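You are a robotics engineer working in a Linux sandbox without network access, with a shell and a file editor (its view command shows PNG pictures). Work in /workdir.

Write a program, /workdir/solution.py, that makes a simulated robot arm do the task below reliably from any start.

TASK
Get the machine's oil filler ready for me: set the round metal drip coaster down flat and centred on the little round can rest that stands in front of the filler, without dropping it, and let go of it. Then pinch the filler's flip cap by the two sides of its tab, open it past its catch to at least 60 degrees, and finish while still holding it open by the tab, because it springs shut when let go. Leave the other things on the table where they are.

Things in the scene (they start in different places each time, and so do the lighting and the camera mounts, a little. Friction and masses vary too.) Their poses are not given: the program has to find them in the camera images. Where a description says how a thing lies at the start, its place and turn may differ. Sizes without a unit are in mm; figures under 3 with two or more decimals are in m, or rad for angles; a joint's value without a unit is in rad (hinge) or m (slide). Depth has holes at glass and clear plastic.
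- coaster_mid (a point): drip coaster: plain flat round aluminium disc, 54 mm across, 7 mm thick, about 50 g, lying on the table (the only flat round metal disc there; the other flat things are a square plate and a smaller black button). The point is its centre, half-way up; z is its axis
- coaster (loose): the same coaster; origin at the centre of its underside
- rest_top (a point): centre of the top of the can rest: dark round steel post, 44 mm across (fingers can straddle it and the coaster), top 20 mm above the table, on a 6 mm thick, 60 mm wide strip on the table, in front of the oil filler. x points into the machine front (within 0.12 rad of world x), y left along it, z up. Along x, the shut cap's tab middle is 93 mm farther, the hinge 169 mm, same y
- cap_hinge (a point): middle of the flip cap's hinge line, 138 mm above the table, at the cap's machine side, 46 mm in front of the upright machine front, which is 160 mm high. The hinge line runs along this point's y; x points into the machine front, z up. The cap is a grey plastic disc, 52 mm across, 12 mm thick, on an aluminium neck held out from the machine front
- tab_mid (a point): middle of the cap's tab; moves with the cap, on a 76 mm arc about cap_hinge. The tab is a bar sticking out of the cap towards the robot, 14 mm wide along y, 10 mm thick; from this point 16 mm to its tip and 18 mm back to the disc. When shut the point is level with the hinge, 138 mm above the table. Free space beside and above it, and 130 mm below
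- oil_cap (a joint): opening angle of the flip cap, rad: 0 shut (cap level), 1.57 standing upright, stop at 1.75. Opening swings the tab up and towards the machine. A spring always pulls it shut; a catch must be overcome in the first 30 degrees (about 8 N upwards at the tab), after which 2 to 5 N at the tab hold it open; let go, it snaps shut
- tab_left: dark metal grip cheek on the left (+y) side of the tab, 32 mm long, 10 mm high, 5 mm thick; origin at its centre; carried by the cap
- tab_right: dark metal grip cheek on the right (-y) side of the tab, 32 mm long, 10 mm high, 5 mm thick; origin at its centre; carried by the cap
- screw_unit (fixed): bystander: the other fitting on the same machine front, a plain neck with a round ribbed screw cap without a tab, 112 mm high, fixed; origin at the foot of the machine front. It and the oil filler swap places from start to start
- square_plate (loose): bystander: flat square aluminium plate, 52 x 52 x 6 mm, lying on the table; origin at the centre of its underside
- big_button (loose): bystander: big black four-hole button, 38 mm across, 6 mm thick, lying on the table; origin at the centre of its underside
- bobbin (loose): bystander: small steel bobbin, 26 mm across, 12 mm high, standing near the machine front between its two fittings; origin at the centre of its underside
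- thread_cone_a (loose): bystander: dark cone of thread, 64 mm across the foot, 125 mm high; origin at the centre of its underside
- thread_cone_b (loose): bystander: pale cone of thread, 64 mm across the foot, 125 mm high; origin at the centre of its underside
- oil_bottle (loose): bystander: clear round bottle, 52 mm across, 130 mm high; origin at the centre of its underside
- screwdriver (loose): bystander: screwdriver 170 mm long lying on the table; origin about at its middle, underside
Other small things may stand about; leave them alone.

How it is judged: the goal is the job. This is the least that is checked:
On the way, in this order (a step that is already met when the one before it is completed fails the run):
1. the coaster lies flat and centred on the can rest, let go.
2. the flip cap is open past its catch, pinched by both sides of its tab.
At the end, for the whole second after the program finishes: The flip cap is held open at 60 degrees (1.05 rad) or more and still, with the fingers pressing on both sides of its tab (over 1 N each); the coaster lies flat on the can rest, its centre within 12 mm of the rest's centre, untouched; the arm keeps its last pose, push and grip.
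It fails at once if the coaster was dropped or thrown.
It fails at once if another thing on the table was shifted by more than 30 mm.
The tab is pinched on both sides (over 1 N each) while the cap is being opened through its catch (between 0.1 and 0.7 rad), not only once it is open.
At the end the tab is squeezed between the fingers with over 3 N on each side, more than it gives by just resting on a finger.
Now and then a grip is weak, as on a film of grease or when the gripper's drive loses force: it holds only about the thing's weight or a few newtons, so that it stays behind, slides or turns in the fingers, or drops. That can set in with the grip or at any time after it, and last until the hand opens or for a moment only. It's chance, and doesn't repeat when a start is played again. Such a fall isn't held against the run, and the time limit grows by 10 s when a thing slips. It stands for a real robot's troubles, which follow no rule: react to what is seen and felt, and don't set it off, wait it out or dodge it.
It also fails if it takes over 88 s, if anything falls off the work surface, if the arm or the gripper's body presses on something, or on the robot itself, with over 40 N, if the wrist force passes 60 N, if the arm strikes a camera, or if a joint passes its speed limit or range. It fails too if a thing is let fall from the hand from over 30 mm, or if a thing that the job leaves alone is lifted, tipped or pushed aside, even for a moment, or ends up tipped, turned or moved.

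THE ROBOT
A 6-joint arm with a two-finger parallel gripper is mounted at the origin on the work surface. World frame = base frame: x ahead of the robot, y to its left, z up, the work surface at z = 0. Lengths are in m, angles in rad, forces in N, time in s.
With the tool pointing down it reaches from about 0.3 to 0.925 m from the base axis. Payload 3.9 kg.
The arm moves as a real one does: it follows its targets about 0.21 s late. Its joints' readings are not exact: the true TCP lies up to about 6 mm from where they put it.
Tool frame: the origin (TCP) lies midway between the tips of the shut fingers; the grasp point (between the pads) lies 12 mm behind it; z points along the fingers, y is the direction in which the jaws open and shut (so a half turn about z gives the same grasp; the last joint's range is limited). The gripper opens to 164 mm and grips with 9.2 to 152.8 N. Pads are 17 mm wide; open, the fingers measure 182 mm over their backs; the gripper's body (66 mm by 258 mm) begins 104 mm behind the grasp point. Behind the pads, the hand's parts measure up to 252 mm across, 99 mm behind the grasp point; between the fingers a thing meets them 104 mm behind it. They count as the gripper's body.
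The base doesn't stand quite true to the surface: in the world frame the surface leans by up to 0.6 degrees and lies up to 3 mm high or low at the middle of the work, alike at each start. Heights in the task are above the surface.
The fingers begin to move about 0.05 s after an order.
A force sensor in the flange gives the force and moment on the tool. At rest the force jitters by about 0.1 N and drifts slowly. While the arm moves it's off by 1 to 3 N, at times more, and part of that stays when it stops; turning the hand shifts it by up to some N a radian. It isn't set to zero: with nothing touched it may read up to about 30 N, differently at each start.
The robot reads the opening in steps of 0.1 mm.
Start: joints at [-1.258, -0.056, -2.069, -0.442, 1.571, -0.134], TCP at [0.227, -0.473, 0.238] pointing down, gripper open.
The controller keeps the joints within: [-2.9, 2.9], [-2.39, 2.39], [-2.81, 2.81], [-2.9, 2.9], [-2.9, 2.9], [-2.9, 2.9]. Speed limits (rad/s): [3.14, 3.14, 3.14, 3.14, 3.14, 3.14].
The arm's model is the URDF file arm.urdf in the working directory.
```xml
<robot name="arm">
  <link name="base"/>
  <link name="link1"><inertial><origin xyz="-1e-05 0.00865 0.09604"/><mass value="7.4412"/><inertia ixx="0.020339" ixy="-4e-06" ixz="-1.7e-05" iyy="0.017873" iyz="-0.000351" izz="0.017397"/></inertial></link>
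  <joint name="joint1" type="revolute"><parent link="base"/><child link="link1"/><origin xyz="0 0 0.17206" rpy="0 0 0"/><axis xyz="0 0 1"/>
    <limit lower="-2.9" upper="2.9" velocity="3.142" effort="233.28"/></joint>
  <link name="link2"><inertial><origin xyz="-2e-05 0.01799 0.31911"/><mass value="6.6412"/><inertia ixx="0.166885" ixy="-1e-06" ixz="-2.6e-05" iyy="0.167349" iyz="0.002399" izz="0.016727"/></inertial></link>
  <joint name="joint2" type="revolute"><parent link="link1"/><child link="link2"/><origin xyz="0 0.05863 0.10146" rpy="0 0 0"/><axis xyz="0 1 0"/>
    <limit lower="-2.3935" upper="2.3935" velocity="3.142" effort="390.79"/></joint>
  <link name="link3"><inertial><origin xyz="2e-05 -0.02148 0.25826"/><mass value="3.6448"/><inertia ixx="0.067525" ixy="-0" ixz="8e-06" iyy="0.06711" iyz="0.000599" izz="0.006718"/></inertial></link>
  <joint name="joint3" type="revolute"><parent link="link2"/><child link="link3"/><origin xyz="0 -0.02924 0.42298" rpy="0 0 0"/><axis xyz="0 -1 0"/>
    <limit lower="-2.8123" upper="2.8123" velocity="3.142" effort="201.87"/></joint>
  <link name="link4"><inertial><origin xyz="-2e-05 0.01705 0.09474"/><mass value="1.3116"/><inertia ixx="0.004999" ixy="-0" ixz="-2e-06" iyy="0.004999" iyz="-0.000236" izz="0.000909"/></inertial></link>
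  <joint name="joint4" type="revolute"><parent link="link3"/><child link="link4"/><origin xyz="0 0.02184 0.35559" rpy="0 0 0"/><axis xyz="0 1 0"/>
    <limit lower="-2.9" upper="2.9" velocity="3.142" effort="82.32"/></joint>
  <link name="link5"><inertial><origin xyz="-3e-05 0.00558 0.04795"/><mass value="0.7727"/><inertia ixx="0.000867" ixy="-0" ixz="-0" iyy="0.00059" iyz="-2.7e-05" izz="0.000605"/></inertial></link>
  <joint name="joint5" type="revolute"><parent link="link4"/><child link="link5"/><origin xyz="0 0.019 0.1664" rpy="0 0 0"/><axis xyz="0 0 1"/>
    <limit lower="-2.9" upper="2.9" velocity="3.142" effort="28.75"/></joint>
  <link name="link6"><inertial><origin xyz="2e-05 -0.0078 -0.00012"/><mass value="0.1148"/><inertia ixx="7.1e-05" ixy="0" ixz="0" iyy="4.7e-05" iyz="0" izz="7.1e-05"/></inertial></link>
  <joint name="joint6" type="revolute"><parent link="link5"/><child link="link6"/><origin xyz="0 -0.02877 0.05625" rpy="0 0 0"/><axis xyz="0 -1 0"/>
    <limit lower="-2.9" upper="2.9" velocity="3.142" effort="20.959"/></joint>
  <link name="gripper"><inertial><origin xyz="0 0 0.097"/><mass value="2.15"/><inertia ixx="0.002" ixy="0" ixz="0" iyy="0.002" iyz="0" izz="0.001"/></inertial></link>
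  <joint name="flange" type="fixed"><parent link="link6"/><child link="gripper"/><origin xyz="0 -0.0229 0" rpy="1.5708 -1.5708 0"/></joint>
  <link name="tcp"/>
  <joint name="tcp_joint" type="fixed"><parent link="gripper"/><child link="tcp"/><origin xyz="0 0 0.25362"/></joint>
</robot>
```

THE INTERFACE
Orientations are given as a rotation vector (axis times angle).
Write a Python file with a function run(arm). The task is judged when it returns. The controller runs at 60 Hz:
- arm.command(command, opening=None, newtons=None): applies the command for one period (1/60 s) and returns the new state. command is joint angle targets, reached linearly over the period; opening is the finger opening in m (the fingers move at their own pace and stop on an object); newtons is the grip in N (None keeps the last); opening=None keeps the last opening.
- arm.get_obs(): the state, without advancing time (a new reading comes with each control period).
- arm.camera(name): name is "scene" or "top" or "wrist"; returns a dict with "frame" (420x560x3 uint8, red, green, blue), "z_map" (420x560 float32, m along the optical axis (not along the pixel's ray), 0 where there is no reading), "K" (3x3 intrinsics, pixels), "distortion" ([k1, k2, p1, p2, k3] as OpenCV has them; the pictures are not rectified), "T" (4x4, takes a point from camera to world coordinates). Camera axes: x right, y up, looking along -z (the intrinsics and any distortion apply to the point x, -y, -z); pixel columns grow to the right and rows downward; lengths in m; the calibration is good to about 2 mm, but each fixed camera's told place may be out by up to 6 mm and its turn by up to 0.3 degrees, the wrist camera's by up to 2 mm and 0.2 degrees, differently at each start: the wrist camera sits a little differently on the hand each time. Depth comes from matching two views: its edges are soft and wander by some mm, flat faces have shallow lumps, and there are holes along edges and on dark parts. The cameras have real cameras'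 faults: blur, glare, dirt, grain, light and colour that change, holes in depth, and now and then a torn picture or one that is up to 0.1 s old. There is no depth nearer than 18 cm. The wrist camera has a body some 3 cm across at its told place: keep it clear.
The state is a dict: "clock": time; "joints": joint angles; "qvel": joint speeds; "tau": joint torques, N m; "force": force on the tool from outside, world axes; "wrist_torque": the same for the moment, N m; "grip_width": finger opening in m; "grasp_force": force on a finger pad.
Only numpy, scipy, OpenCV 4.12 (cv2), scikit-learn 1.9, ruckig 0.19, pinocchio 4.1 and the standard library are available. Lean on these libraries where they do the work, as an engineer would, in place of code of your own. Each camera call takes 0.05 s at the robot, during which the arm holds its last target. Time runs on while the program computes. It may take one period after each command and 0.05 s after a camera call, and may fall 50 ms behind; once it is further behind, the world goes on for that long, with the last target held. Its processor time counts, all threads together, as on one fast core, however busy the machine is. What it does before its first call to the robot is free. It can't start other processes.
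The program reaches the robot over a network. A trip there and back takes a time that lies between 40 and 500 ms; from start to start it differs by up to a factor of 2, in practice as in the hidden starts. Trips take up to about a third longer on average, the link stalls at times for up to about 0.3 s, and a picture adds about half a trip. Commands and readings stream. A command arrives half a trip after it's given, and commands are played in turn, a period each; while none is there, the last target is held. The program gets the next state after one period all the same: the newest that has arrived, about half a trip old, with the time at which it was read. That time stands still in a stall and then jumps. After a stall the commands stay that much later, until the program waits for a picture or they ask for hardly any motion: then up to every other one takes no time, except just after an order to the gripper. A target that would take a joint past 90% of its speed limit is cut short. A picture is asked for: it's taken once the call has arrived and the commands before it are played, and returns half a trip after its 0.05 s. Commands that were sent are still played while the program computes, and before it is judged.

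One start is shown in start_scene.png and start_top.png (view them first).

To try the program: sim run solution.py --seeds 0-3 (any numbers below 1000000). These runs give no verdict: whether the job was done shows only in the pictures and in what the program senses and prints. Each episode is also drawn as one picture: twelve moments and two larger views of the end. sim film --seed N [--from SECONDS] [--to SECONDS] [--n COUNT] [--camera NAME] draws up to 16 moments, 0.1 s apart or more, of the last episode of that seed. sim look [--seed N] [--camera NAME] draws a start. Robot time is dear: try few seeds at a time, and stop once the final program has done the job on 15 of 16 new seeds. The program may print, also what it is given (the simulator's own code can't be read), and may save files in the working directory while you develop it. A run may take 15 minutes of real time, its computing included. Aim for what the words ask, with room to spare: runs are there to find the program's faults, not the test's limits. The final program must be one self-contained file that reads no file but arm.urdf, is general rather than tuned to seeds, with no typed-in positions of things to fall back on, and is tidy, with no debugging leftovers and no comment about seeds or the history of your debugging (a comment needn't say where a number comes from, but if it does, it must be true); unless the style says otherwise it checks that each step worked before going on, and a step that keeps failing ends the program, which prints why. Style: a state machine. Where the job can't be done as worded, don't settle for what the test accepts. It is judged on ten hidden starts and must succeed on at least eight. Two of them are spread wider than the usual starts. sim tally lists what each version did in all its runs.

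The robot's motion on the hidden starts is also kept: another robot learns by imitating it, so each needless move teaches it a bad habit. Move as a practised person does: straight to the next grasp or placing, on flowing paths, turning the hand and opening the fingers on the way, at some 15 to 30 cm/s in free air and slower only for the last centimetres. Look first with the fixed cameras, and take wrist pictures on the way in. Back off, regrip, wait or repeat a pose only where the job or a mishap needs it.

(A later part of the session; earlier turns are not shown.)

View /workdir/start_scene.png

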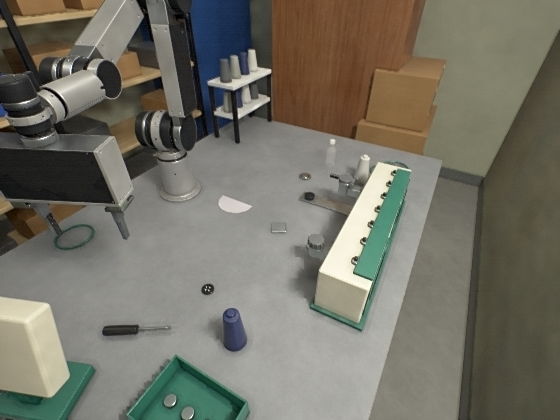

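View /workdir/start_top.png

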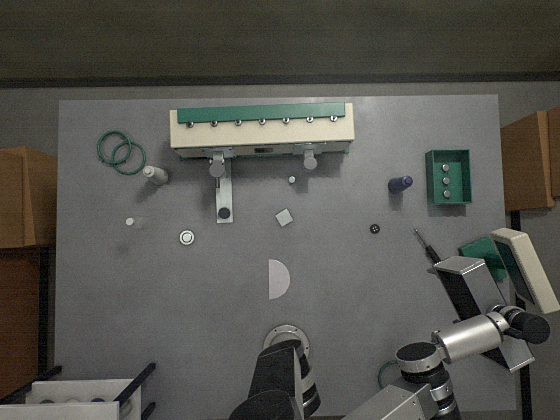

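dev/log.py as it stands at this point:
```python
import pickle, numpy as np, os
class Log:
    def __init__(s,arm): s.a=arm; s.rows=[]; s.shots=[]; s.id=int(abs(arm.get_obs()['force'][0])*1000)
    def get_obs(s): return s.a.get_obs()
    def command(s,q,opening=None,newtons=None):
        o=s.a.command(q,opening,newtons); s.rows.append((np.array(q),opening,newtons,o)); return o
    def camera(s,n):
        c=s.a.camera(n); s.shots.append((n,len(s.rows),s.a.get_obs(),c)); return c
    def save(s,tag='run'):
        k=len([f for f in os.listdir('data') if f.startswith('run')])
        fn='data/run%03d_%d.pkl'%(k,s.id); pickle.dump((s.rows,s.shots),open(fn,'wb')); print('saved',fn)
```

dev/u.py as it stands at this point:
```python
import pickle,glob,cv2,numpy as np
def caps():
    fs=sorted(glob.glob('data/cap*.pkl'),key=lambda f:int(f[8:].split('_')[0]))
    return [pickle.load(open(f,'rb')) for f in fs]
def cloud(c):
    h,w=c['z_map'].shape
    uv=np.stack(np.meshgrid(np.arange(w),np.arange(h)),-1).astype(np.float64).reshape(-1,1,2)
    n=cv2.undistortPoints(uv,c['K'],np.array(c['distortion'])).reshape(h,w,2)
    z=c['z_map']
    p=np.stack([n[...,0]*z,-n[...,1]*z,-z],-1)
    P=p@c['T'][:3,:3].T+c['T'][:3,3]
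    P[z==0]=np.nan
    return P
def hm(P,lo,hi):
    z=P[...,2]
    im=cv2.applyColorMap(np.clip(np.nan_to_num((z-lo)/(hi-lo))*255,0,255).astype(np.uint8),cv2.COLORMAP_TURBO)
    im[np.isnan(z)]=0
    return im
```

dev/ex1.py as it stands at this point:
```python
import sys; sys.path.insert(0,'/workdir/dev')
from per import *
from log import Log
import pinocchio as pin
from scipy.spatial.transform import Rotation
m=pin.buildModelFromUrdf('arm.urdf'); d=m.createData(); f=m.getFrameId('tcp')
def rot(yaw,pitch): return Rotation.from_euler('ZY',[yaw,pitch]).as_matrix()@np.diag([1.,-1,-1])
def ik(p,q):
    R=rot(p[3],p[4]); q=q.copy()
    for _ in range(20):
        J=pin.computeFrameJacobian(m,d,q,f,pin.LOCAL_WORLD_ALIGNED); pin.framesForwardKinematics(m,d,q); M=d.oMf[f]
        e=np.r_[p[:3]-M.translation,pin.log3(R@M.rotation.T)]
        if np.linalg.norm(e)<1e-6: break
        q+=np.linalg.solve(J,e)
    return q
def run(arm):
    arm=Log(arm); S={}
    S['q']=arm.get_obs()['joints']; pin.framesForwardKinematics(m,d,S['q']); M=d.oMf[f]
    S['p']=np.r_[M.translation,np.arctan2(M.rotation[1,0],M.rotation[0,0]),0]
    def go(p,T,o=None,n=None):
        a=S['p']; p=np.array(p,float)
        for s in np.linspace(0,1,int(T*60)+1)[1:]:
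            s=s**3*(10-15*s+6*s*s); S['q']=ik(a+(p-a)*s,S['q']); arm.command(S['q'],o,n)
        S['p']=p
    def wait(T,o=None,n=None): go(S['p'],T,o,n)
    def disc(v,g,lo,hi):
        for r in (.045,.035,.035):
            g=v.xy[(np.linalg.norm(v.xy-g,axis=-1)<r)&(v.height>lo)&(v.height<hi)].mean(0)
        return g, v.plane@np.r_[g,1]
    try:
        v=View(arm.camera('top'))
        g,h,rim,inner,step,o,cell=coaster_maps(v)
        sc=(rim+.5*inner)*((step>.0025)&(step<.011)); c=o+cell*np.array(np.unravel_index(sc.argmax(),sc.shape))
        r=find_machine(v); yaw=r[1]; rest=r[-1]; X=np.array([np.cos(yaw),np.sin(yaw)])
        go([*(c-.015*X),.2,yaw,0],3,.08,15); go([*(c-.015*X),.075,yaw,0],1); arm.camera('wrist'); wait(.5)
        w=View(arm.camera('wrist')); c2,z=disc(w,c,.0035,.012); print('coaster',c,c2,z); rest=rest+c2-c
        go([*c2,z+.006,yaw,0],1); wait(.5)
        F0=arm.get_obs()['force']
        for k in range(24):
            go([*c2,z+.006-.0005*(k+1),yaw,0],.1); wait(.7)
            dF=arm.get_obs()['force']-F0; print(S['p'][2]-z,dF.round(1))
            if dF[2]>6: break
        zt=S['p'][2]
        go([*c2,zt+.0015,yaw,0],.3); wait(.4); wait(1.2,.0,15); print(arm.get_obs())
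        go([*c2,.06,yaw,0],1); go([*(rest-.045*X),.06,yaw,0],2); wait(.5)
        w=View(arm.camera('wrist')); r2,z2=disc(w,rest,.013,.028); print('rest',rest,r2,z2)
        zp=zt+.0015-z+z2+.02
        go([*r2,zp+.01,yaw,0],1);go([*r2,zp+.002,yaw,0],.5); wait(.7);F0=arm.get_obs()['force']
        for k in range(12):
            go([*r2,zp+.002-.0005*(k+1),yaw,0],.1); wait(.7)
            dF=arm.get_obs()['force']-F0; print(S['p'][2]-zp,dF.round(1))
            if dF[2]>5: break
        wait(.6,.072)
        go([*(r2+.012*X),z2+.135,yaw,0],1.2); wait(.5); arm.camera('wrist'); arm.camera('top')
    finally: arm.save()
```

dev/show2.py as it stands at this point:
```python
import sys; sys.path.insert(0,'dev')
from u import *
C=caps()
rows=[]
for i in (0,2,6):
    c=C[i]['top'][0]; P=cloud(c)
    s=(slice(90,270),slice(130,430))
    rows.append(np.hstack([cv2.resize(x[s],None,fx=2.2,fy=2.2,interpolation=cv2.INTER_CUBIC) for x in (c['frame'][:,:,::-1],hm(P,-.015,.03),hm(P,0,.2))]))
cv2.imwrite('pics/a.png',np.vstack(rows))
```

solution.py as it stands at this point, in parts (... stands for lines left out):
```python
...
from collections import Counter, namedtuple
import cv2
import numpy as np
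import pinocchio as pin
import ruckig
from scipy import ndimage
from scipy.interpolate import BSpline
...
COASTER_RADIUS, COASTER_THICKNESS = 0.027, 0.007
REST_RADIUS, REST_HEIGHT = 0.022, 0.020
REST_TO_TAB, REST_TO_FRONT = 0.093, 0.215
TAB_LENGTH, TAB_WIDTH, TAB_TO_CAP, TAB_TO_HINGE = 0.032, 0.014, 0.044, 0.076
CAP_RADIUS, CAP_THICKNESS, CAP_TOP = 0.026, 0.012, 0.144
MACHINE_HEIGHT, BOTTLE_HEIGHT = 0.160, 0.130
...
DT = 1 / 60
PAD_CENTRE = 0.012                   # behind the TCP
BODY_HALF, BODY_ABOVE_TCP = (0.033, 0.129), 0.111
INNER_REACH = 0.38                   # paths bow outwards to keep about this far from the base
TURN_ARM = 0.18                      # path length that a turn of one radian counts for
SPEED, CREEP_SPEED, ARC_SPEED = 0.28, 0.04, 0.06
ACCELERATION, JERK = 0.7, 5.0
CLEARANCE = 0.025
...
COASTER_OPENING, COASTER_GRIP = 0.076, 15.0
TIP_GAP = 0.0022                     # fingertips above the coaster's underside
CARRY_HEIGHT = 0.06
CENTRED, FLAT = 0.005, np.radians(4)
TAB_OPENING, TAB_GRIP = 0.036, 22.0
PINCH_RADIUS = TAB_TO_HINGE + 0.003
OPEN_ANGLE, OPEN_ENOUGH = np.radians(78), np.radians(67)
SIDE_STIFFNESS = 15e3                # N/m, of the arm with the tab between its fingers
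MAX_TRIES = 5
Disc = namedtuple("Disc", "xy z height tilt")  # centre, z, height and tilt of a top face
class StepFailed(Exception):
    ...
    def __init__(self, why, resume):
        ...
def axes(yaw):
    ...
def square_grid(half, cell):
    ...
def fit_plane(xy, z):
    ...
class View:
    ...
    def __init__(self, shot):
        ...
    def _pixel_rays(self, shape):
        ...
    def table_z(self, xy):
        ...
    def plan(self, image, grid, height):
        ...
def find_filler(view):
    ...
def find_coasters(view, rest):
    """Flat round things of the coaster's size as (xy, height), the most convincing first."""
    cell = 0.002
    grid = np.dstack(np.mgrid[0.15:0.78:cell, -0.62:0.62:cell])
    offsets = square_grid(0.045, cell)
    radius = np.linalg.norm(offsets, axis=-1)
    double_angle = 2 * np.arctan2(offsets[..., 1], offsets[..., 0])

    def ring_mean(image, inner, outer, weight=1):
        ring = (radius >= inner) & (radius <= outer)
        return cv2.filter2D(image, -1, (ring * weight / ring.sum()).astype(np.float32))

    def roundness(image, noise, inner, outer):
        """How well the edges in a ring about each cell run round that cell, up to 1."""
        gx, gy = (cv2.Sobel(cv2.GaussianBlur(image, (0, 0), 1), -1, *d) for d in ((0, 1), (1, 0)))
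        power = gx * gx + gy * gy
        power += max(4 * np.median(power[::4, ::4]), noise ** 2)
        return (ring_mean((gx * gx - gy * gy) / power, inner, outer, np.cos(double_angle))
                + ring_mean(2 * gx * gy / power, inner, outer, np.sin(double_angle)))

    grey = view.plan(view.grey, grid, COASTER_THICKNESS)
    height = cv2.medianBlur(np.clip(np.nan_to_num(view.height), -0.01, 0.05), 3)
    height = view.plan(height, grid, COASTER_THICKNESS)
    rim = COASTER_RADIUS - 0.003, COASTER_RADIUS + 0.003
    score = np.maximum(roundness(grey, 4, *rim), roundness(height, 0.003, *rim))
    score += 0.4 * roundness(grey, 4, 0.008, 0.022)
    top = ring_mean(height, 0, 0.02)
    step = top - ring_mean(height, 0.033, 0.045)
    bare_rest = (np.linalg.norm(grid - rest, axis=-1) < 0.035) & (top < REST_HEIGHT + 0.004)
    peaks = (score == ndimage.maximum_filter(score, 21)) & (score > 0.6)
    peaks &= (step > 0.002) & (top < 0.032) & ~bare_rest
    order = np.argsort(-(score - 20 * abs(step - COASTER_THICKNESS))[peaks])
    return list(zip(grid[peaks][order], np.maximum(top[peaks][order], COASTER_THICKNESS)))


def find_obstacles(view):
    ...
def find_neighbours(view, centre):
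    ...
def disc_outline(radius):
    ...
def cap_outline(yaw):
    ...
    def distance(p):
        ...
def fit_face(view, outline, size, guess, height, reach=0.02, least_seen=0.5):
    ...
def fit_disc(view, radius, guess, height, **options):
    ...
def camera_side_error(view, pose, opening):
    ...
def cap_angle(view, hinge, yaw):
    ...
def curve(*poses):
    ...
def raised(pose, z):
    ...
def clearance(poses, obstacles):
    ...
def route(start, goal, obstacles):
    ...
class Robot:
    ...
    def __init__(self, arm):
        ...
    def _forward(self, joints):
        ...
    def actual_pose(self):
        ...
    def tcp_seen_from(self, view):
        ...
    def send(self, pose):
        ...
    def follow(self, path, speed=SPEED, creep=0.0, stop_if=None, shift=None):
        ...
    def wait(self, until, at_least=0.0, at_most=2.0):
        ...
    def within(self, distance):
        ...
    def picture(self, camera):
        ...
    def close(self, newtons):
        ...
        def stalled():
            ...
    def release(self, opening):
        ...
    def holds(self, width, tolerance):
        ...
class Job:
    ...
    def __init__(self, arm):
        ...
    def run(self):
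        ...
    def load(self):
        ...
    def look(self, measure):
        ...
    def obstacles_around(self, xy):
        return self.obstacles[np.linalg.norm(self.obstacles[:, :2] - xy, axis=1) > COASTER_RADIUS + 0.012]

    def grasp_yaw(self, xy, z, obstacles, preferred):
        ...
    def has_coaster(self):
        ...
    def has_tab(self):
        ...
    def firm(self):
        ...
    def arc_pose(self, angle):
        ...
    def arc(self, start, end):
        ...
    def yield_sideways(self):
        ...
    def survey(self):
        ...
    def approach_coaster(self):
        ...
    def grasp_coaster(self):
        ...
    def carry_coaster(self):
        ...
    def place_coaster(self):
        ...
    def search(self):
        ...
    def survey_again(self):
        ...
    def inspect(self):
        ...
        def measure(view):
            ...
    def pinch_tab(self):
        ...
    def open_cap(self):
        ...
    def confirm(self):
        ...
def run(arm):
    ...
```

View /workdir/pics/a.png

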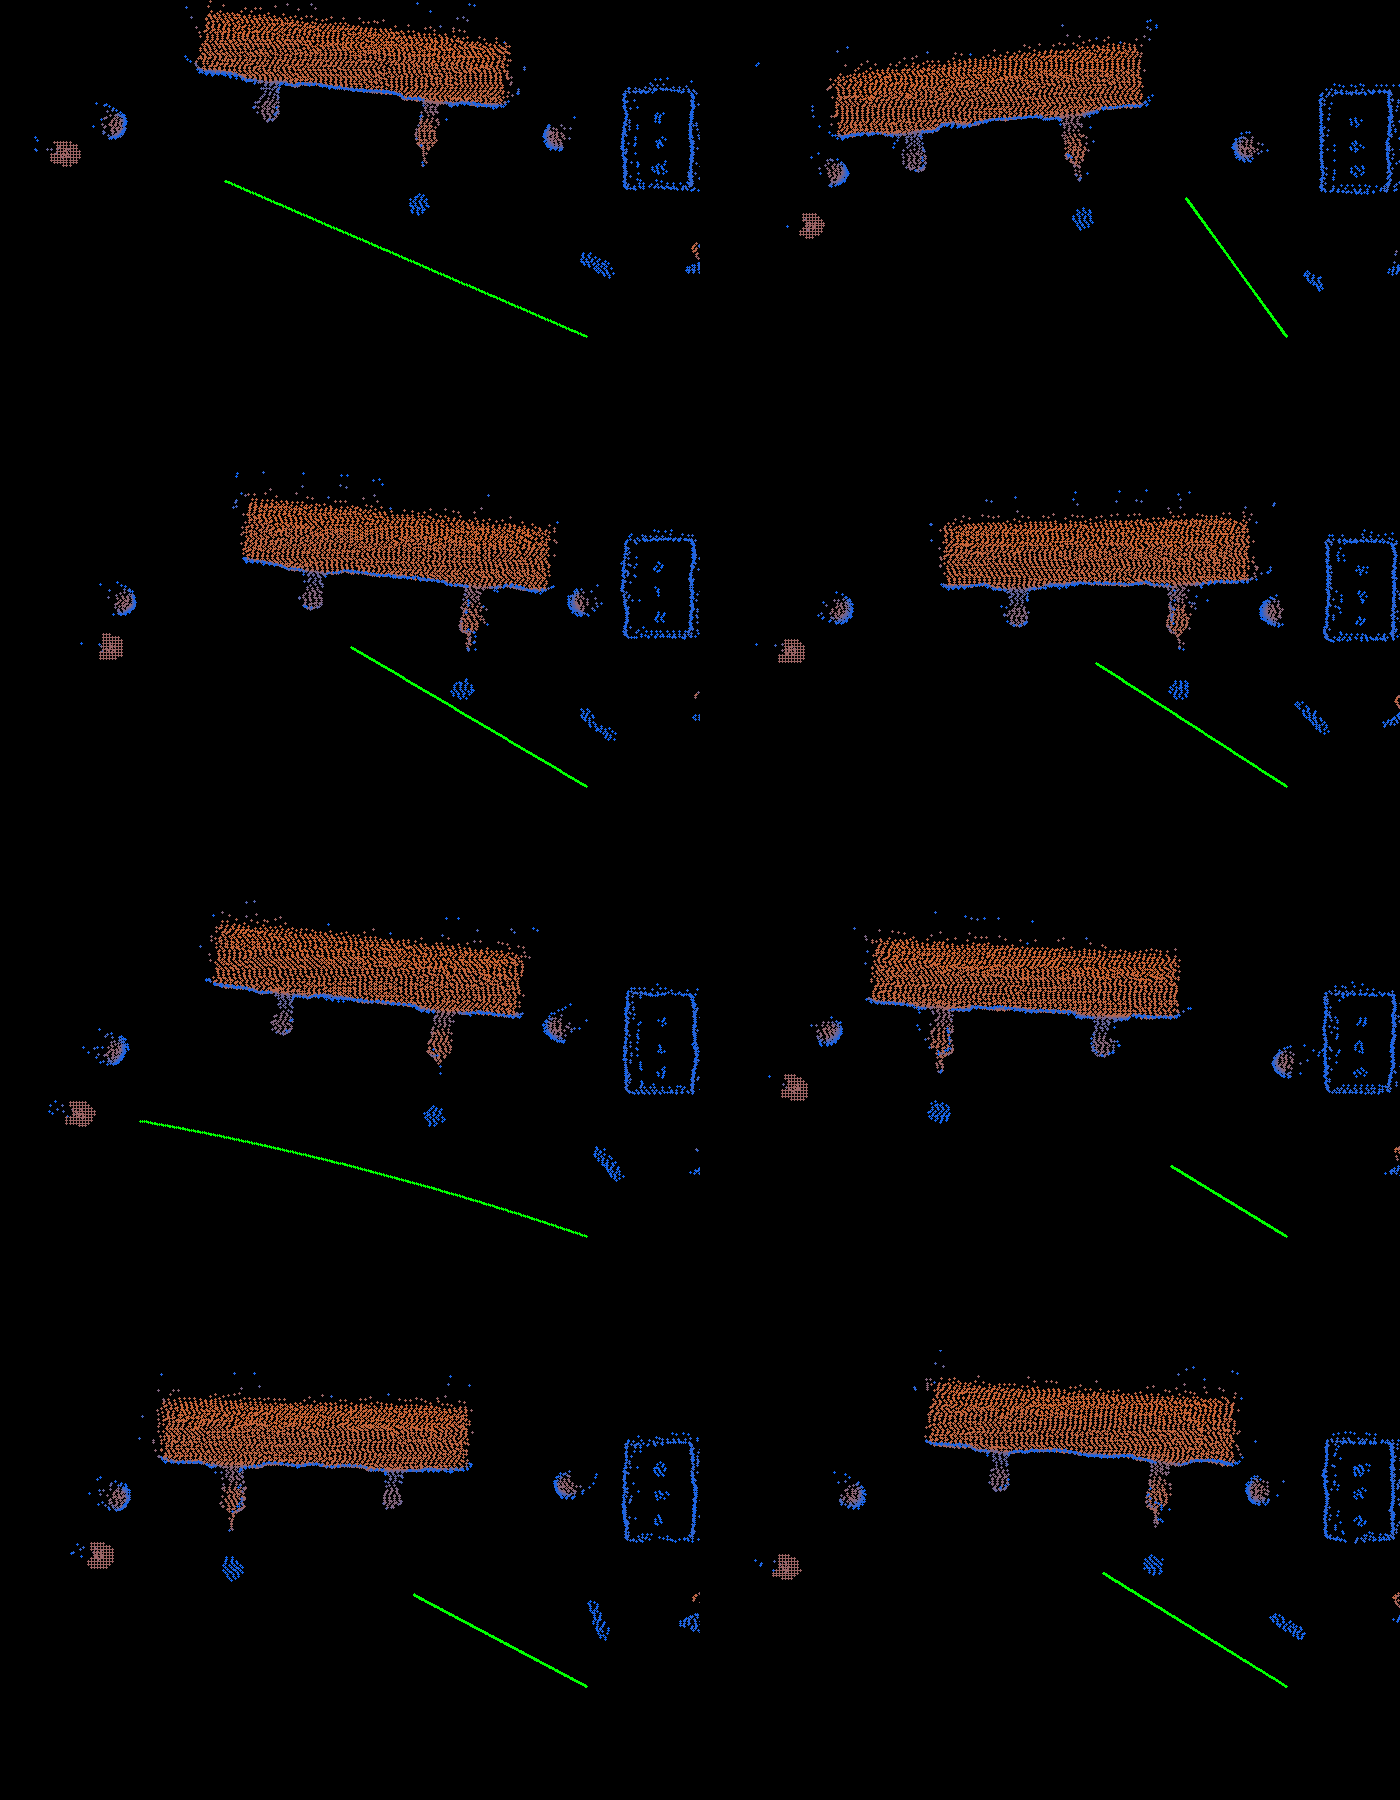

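```bash
cd /workdir; python - <<'E'
s=open('solution.py').read()
s=s.replace('''    top = ring_mean(height, 0, 0.02)
''','''    seen = view.plan(np.isfinite(view.height).astype(np.float32), grid, COASTER_THICKNESS)
    top = ring_mean(height, 0, 0.02) / np.maximum(ring_mean(seen, 0, 0.02), 0.3)
''')
s=s.replace('''        return self.obstacles[np.linalg.norm(self.obstacles[:, :2] - xy, axis=1) > COASTER_RADIUS + 0.012]
''','''        """The obstacles, less the low points that belong to a coaster lying at `xy`."""
        far = np.linalg.norm(self.obstacles[:, :2] - xy, axis=1) > COASTER_RADIUS + 0.012
        return self.obstacles[far | (self.obstacles[:, 2] > 0.04)]
''')
open('solution.py','w').write(s)
E
cat > dev/w.py <<'E'
import sys; sys.path.insert(0,'/workdir/dev'); sys.path.insert(0,'/workdir')
from log import Log
import solution
def run(arm):
    a=Log(arm)
    try: solution.run(a)
    finally: a.save()
E
cat > dev/tr.py <<'E'
import sys,time,glob; sys.path.insert(0,'dev'); sys.path.insert(0,'.')
from u import hm,pickle
from solution import *
np.set_printoptions(precision=1,suppress=True,linewidth=170,floatmode='fixed')
m=pin.buildModelFromUrdf('arm.urdf'); d=m.createData(); f=m.getFrameId('tcp')
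def FK(q): pin.framesForwardKinematics(m,d,q); return d.oMf[f].homogeneous.copy()
def fk(q): return FK(q)[:3,3]
def load(k): return pickle.load(open(glob.glob('data/run%03d_*'%int(k))[0],'rb'))
if __name__=='__main__':
    rows,shots=load(sys.argv[1]); a,b,st=float(sys.argv[2]),float(sys.argv[3]),int(sys.argv[4])
    c0=pickle.load(open('data/cap0_5916.pkl','rb')); X=np.linalg.inv(FK(c0['obs']['joints']))@c0['wrist'][0]['T']
    out=[]; F0={0:rows[0][3]['force']}
    for n,k,o,c in shots:
        if n!='wrist': continue
        p=(c['T']@np.linalg.inv(X))[:3,3]; F0[k]=o['force']
        print('shot',k,o['clock'],'cap-cmd',(p-fk(rows[k-1][0]))*1e3,'cap-state',(p-fk(o['joints']))*1e3)
        v=View(c); P=v.height[...,None].repeat(3,-1)
        out.append(np.hstack([c['frame'][:,:,::-1],hm(P,-.005,.07),hm(P,0.1,.24)])[:270])
    cv2.imwrite('pics/a.png',np.vstack(out))
    f0=F0[0]
    for i,(q,op,n,o) in enumerate(rows):
        if i in F0 and not (op==0 and o['grip_width']<.03): f0=F0[i]
        if a<=o['clock']<=b and i%st==0: print(i,'%.2f'%o['clock'],fk(q)*1e3,(fk(o['joints'])-fk(q))*1e3,'F',o['force']-f0,op,'%.1f %.1f'%(o['grip_width']*1e3,o['grasp_force']))
E
sim run dev/w.py --seeds 0-0; python dev/tr.py 1 4 40 6
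```

```text
seed 0: ran (19.62 s, 0.24 s of it while the program computed)
  peaks (forces smoothed over 0.04 s; joint_speed as a share of its limit): {'wrist_N': 23.04, 'joint_speed': 0.26}
  printed:
    The coaster lies on the rest, 0.7 mm off centre.
    1.3370646553277827 -0.0003778362431859647 [-6.75306675  0.52555587  2.22223419]
    saved data/run001_5916.pkl
seed 0 drawn, picture: /workdir/pics/film_10_0.png
1 run
shot 227 4.6417 cap-cmd [-0.4 -1.1  0.4] cap-state [-0.3 -0.7  0.2]
shot 469 9.1083 cap-cmd [ 0.3  1.4 -0.1] cap-state [ 0.2  0.9 -0.0]
shot 658 12.65 cap-cmd [-0.7 -0.2 -1.7] cap-state [-0.4 -0.2 -1.0]
shot 902 17.1 cap-cmd [-0.8  0.7  0.4] cap-state [-0.5  0.1 -0.2]
216 4.08 [523.1 251.8  77.0] [ -9.6 -22.7   5.3] F [-8.3 -1.8  0.3] 0.076 76.0 0.0
222 4.18 [523.1 251.8  77.0] [ -4.6 -10.8   2.8] F [-8.6 -2.2 -0.4] 0.076 76.0 0.0
228 4.73 [523.1 251.8  77.0] [-0.0 -0.2  0.1] F [-0.1  0.0 -0.0] 0.076 76.0 0.0
234 4.83 [523.5 251.8  75.1] [-0.4 -0.1  2.0] F [-0.3  0.2 -0.2] 0.076 76.0 0.0
240 4.93 [525.2 251.7  67.3] [-2.1  0.0  9.7] F [-0.1  0.3 -0.2] 0.076 76.0 0.0
246 5.03 [528.0 251.6  53.3] [-4.9  0.2 23.7] F [-0.2  0.1  0.0] 0.076 76.0 0.0
252 5.13 [530.6 251.5  36.7] [-7.6  0.2 39.5] F [-0.7 -0.1 -0.0] 0.076 76.0 0.0
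258 5.23 [531.0 251.5  22.5] [-6.8  0.6 51.4] F [-0.1 -0.0  1.0] 0.076 76.0 0.0
264 5.32 [531.0 251.5  14.5] [-5.1  1.2 54.6] F [0.2 0.7 0.7] 0.076 76.0 0.0
270 5.42 [531.0 251.5  10.1] [-3.1  1.1 47.3] F [-0.2  0.4  0.5] 0.076 76.0 0.0
276 5.53 [531.0 251.5   6.1] [-1.2  1.0 36.5] F [0.5 0.3 0.1] 0.076 76.0 0.0
282 5.63 [531.0 251.5   2.3] [-0.5  0.8 27.6] F [-0.4  0.9 -0.6] 0.076 76.0 0.0
288 5.72 [531.0 251.5   1.1] [-0.2  0.7 20.0] F [0.9 0.1 0.2] 0.076 76.0 0.0
294 5.83 [531.0 251.5   1.1] [-0.0  0.5 12.8] F [ 0.3  0.6 -0.4] 0.076 76.0 0.0
300 5.92 [531.0 251.5   1.1] [0.1 0.3 8.2] F [0.5 0.4 0.4] 0.076 76.0 0.0
306 6.03 [531.0 251.5   1.1] [0.1 0.2 4.0] F [ 0.2  0.9 -0.3] 0.0 76.0 0.0
312 6.13 [531.0 251.5   1.1] [0.0 0.1 1.9] F [-0.1  0.6 -0.4] 0.0 76.0 0.0
318 6.23 [531.0 251.5   1.1] [0.1 0.1 0.9] F [0.1 0.4 0.1] 0.0 76.0 0.0
324 6.33 [531.0 251.5   1.1] [0.1 0.0 0.5] F [0.2 0.4 0.1] 0.0 67.8 0.0
330 6.42 [531.0 251.5   1.1] [0.1 0.0 0.3] F [ 0.1 -0.7 -0.1] 0.0 53.8 0.8
336 6.53 [531.0 251.5   1.2] [0.2 0.1 0.2] F [-0.2  0.5  2.0] 0.0 53.0 15.0
342 6.63 [531.0 251.4   3.9] [ 0.2  0.1 -2.6] F [-0.4  0.7  2.7] 0.0 53.0 15.0
348 6.73 [530.8 250.5  13.0] [  0.4   1.1 -11.6] F [-0.4  0.4  3.6] 0.0 53.0 15.0
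354 6.83 [529.5 245.4  28.1] [  1.7   6.2 -26.7] F [-0.9  0.6  3.8] 0.0 53.0 15.0
360 6.93 [525.8 230.3  44.8] [  5.1  21.2 -43.3] F [ 0.3  0.9 -0.9] 0.0 53.0 15.0
366 7.03 [519.9 205.9  55.4] [ 10.3  45.2 -51.6] F [ 0.3  0.4 -2.3] 0.0 53.0 15.0
372 7.13 [513.4 179.0  59.5] [ 16.6  70.5 -47.4] F [-0.1  1.9 -1.8] 0.0 53.0 15.0
378 7.24 [506.8 151.8  60.0] [ 22.5  91.4 -34.1] F [ 1.1  3.0 -2.1] 0.0 53.0 15.0
384 7.33 [500.1 124.6  60.0] [ 26.7 106.5 -21.6] F [ 0.7  2.3 -0.4] 0.0 53.0 15.0
390 7.43 [493.5  97.4  60.0] [ 29.1 114.1 -11.0] F [0.5 2.2 0.3] 0.0 53.0 15.0
396 7.54 [486.9  70.2  60.0] [ 29.6 115.5  -4.5] F [ 0.6  2.3 -0.2] 0.0 53.0 15.0
402 7.62 [480.3  43.0  60.0] [ 30.8 121.1  -2.3] F [-0.2  1.4 -1.4] 0.0 53.0 15.0
408 7.73 [473.7  15.8  60.0] [ 30.5 119.5  -0.9] F [-0.1  2.0 -0.3] 0.0 53.0 15.0
414 7.83 [467.1 -11.5  60.0] [ 31.1 122.1  -0.4] F [ 0.3  1.7 -1.0] 0.0 53.0 15.0
420 7.92 [460.5 -38.6  60.0] [ 31.1 122.1  -0.1] F [-0.1  1.8 -0.1] 0.0 53.0 15.0
426 8.03 [454.4 -63.5  60.0] [ 30.1 117.7  -0.0] F [ 0.3  0.5 -1.0] 0.0 53.0 15.0
432 8.12 [449.8 -82.4  60.0] [ 29.1 113.9  -0.0] F [-0.3  1.1 -0.3] 0.0 53.0 15.0
438 8.23 [446.9 -94.5  60.0] [24.4 94.4 -0.0] F [0.1 0.7 0.1] 0.0 53.0 15.0
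444 8.33 [445.6 -99.8  60.0] [19.2 73.1 -0.0] F [ 0.4 -0.9 -0.0] 0.0 53.0 15.0
450 8.43 [ 445.4 -100.6   60.0] [13.3 49.7 -0.0] F [-0.6 -0.7 -0.6] 0.0 53.0 15.0
456 8.53 [ 445.4 -100.6   60.0] [ 8.2 30.0 -0.0] F [ 0.1  0.6 -1.1] 0.0 53.0 15.0
462 8.63 [ 445.4 -100.6   60.0] [ 4.4 15.9 -0.0] F [-0.1 -1.1 -1.4] 0.0 53.0 15.0
468 8.73 [ 445.4 -100.6   60.0] [ 2.1  7.6 -0.0] F [ 0.7  0.2 -0.4] 0.0 53.0 15.0
474 9.22 [ 446.0 -101.1   59.9] [-0.6  0.8  0.1] F [ 0.2 -0.0  0.2] 0.0 53.0 15.0
480 9.32 [ 450.2 -104.8   59.0] [-4.8  4.4  1.0] F [0.3 0.2 0.0] 0.0 53.0 15.0
486 9.41 [ 459.5 -112.9   56.8] [-14.0  12.4   3.2] F [0.2 0.4 0.2] 0.0 53.0 15.0
492 9.45 [ 471.8 -123.7   53.1] [-26.4  23.2   6.9] F [0.3 0.3 0.0] 0.0 53.0 15.0
498 9.62 [ 482.9 -133.5   46.7] [-36.4  31.7  12.9] F [0.2 0.5 0.2] 0.0 53.0 15.0
504 9.72 [ 484.4 -134.8   36.4] [-34.6  30.3  22.7] F [-0.9  0.7 -0.2] 0.0 53.0 15.0
510 9.81 [ 484.4 -134.8   31.0] [-29.4  25.9  27.1] F [-0.6  0.7  0.7] 0.0 53.0 15.0
516 9.92 [ 484.4 -134.8   27.0] [-19.9  17.8  28.4] F [0.0 0.8 0.8] 0.0 53.0 15.0
522 10.01 [ 484.4 -134.8   23.3] [-11.5  10.3  27.6] F [ 0.4  0.1 -0.0] 0.0 53.0 15.0
528 10.12 [ 484.4 -134.8   22.2] [-5.1  4.5 21.1] F [ 1.8 -0.3 -0.3] 0.0 53.0 15.0
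534 10.22 [ 484.4 -134.8   22.2] [-2.4  2.0 14.4] F [ 0.1 -0.3 -0.1] 0.0 53.0 15.0
540 10.32 [ 484.4 -134.8   22.2] [-1.1  0.9  9.1] F [ 0.2 -0.4  0.2] 0.0 53.0 15.0
546 10.42 [ 484.4 -134.8   22.2] [-0.0  0.2  5.2] F [0.3 0.3 0.3] 0.0 53.0 15.0
552 10.52 [ 484.4 -134.8   22.2] [ 0.7 -0.2  2.9] F [0.5 0.3 0.1] 0.0 53.0 15.0
558 10.62 [ 484.4 -134.8   22.2] [ 0.6 -0.2  1.5] F [0.4 0.1 0.5] 0.0 53.0 15.0
564 10.70 [ 484.4 -134.8   22.2] [ 0.8 -0.3  1.2] F [-0.1  0.6  6.1] 0.076 53.0 15.0
570 10.81 [ 484.4 -134.8   22.2] [ 1.0 -0.4  1.1] F [-1.4  0.8  9.3] 0.076 53.0 15.0
576 10.92 [ 484.4 -134.8   22.2] [ 1.2 -0.5  1.1] F [-1.4  1.1 10.0] 0.076 53.0 15.0
582 11.02 [ 484.4 -134.8   22.2] [ 0.7 -0.3  0.7] F [0.5 0.1 0.6] 0.076 60.1 0.0
588 11.12 [ 484.5 -134.8   23.5] [ 0.4 -0.1 -1.0] F [ 0.1 -0.1  0.6] 0.076 72.6 0.0
594 11.22 [ 484.5 -134.8   30.3] [ 0.3 -0.1 -7.9] F [-0.1  0.2  0.2] 0.076 75.6 0.0
600 11.32 [ 484.8 -134.9   44.1] [ -0.1  -0.1 -21.7] F [-0.1 -0.2  0.5] 0.076 76.0 0.0
606 11.41 [ 485.7 -134.9   64.4] [ -1.4   0.1 -42.3] F [ 0.4 -0.3 -0.1] 0.076 76.0 0.0
612 11.51 [ 487.9 -135.0   87.9] [ -4.6   0.6 -64.4] F [ 0.3  0.2 -1.1] 0.076 76.0 0.0
618 11.60 [ 491.3 -135.1  109.3] [ -8.2   0.7 -80.7] F [-0.2  0.1 -0.8] 0.076 76.0 0.0
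624 11.72 [ 495.2 -135.2  124.5] [-11.3   0.5 -82.8] F [ 0.3 -0.3 -0.9] 0.076 76.0 0.0
630 11.81 [ 498.0 -135.3  132.7] [-12.9   0.1 -75.9] F [-0.3 -0.4 -0.6] 0.076 76.0 0.0
636 11.92 [ 498.8 -135.3  134.9] [-11.2  -0.4 -56.7] F [ 1.2 -0.1  0.8] 0.076 76.0 0.0
642 12.01 [ 498.9 -135.3  135.0] [ -8.4  -0.7 -38.9] F [ 0.2 -0.7  0.1] 0.076 76.0 0.0
648 12.12 [ 498.9 -135.3  135.0] [ -5.1  -0.8 -21.6] F [ 0.9 -0.1  1.4] 0.076 76.0 0.0
654 12.21 [ 498.9 -135.3  135.0] [ -3.0  -0.8 -11.7] F [ 0.5 -0.3  1.7] 0.076 76.0 0.0
660 12.70 [ 499.0 -135.3  135.0] [-0.4  0.0 -0.5] F [-0.0 -0.0 -0.2] 0.036 76.0 0.0
666 12.80 [ 501.7 -135.6  134.8] [-2.9  0.3 -0.0] F [-0.1  0.3 -0.0] 0.036 76.0 0.0
672 12.88 [ 510.7 -136.4  134.0] [-11.9   1.1   0.8] F [-0.1  0.1  0.0] 0.036 76.0 0.0
678 13.00 [ 525.8 -137.8  132.8] [-26.9   2.6   2.2] F [-0.1 -0.2 -0.3] 0.036 68.9 0.0
684 13.08 [ 542.8 -139.4  131.4] [-43.2   4.1   4.0] F [-0.4  0.1  0.6] 0.036 57.5 0.0
690 13.19 [ 556.7 -140.8  130.2] [-53.6   5.0   5.1] F [-1.5  0.2  0.5] 0.036 41.7 0.0
696 13.30 [ 564.4 -141.5  129.6] [-52.7   4.9   4.9] F [-1.3 -0.3 -0.2] 0.036 36.6 0.0
702 13.40 [ 568.6 -141.9  129.3] [-44.7   4.1   4.2] F [-1.3  0.1  0.2] 0.036 36.0 0.0
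708 13.49 [ 572.6 -142.2  128.9] [-36.3   3.2   3.5] F [-1.2  0.2  0.2] 0.036 36.0 0.0
714 13.60 [ 575.2 -142.5  128.7] [-25.6   2.2   2.5] F [ 0.0 -0.2 -0.0] 0.036 36.0 0.0
720 13.70 [ 575.3 -142.5  128.7] [-16.9   1.5   1.6] F [-0.0 -0.3  0.1] 0.036 36.0 0.0
726 13.80 [ 575.3 -142.5  128.7] [-10.5   0.9   1.0] F [-0.6 -0.6  0.8] 0.036 36.0 0.0
732 13.89 [ 575.3 -142.5  128.7] [-6.0  0.5  0.6] F [-0.4  0.3  0.2] 0.0 36.0 0.0
738 14.00 [ 575.3 -142.5  128.7] [-2.7  0.2  0.3] F [-0.4  0.3  0.6] 0.0 36.0 0.0
744 14.09 [ 575.3 -142.5  128.7] [-1.3  0.1  0.1] F [-0.8  0.0  0.3] 0.0 36.0 0.0
750 14.20 [ 575.3 -142.5  128.7] [-0.6  0.1  0.1] F [-0.6  0.1  0.3] 0.0 32.8 0.0
756 14.29 [ 575.3 -142.5  128.7] [-0.3  0.0  0.1] F [-0.8  0.2  0.3] 0.0 21.1 0.0
762 14.38 [ 575.3 -142.5  128.7] [-0.3 -0.6  0.1] F [-1.0 -2.0 -0.4] 0.0 13.9 21.9
768 14.50 [ 575.3 -142.5  129.5] [-0.3 -0.6 -0.8] F [-2.8 -1.9  1.5] 0.0 13.9 22.0
774 14.60 [ 575.5 -142.6  134.1] [-0.5 -0.5 -5.4] F [-3.7 -2.4  2.2] 0.0 13.9 22.0
780 14.70 [ 576.1 -142.7  140.1] [ -1.1  -0.4 -11.4] F [-4.5 -3.4  2.6] 0.0 13.9 22.0
786 14.80 [ 577.2 -142.8  146.0] [ -2.2  -0.2 -17.3] F [-4.0 -3.7  1.9] 0.0 13.9 22.0
792 14.89 [ 578.7 -143.0  151.8] [ -3.8   0.1 -22.4] F [ 3.0 -6.7 -6.5] 0.0 13.9 22.0
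798 14.99 [ 580.7 -143.3  157.5] [ -5.7   0.4 -25.2] F [ 3.9 -6.4 -9.1] 0.0 13.9 22.0
804 15.08 [ 583.1 -143.6  163.0] [ -7.9   0.7 -26.8] F [ 2.2 -5.1 -9.5] 0.0 13.9 22.0
810 15.20 [ 585.8 -144.0  168.3] [-10.1   1.0 -26.4] F [ 0.5 -5.2 -9.9] 0.0 13.9 22.0
816 15.29 [ 589.0 -144.4  173.3] [-12.3   1.3 -26.5] F [ -3.9  -3.9 -10.0] 0.0 13.9 22.0
822 15.39 [ 592.5 -144.9  178.1] [-14.4   1.7 -25.8] F [-7.9 -4.0 -8.7] 0.0 13.9 22.0
828 15.50 [ 596.4 -145.4  182.7] [-16.3   2.0 -24.7] F [-11.7  -3.2  -6.9] 0.0 13.9 22.0
834 15.59 [ 600.7 -145.9  186.9] [-18.5   2.3 -24.2] F [-15.5  -2.4  -4.8] 0.0 13.9 22.0
840 15.70 [ 605.2 -146.5  190.8] [-20.1   2.5 -22.7] F [-20.5  -0.0  -0.6] 0.0 13.9 22.0
846 15.80 [ 610.0 -147.1  194.3] [-21.6   2.7 -21.3] F [-24.1   1.3   2.8] 0.0 13.9 22.0
852 15.89 [ 615.1 -147.7  197.5] [-22.8   2.8 -19.3] F [-17.4   1.4   0.3] 0.0 13.9 22.0
858 16.01 [ 620.4 -148.3  200.2] [-22.5   2.9 -15.9] F [-15.9   1.2   2.1] 0.0 13.9 22.0
864 16.08 [ 625.9 -149.0  202.6] [-24.6   3.2 -15.0] F [-14.7   1.1   2.3] 0.0 13.9 22.0
870 16.20 [ 631.5 -149.7  204.5] [-24.5   3.2 -12.3] F [-13.4   0.7   2.8] 0.0 13.9 22.0
876 16.28 [ 636.3 -150.3  205.7] [-24.9   3.3 -10.5] F [-12.5   1.0   2.9] 0.0 13.9 22.0
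882 16.40 [ 637.4 -150.4  206.0] [-19.7   2.8  -7.0] F [-11.2   0.5   3.3] 0.0 13.9 22.0
888 16.50 [ 637.4 -150.4  206.0] [-14.1   2.1  -4.2] F [-9.2  1.2  3.4] 0.0 13.9 22.0
894 16.59 [ 637.4 -150.4  206.0] [-9.0  1.6 -2.1] F [-8.3  0.6  3.0] 0.0 13.9 22.0
900 16.70 [ 637.4 -150.4  206.0] [-4.6  1.1 -0.6] F [-7.7  0.9  2.6] 0.0 13.9 22.0
906 17.18 [ 637.4 -150.4  206.0] [-0.2  0.6  0.6] F [-7.2  0.3  2.2] 0.0 13.9 22.0
912 17.28 [ 637.4 -150.4  206.0] [-0.1  0.6  0.6] F [-7.1  0.5  2.2] 0.0 13.9 22.0
918 17.38 [ 637.4 -150.4  206.0] [-0.1  0.6  0.6] F [-7.0  0.2  2.2] 0.0 13.9 22.0
924 17.48 [ 637.4 -150.4  206.0] [-0.1  0.6  0.6] F [-7.3  0.3  1.9] 0.0 13.9 22.0
930 17.58 [ 637.4 -150.4  206.0] [-0.1  0.6  0.6] F [-7.4  0.3  2.2] 0.0 13.9 22.0
936 17.68 [ 637.4 -150.4  206.0] [-0.1  0.6  0.6] F [-7.5  0.4  2.1] 0.0 13.9 22.0
942 17.78 [ 637.4 -150.4  206.0] [-0.1  0.6  0.6] F [-7.2  0.2  2.1] 0.0 13.9 22.0
948 17.88 [ 637.4 -150.4  206.0] [-0.1  0.6  0.6] F [-7.3  0.2  2.0] 0.0 13.9 22.0
954 17.98 [ 637.4 -150.4  206.0] [-0.1  0.6  0.6] F [-7.3  0.3  2.0] 0.0 13.9 22.0
960 18.08 [ 637.4 -150.4  206.0] [-0.1  0.6  0.6] F [-7.2  0.2  1.9] 0.0 13.9 22.0
```

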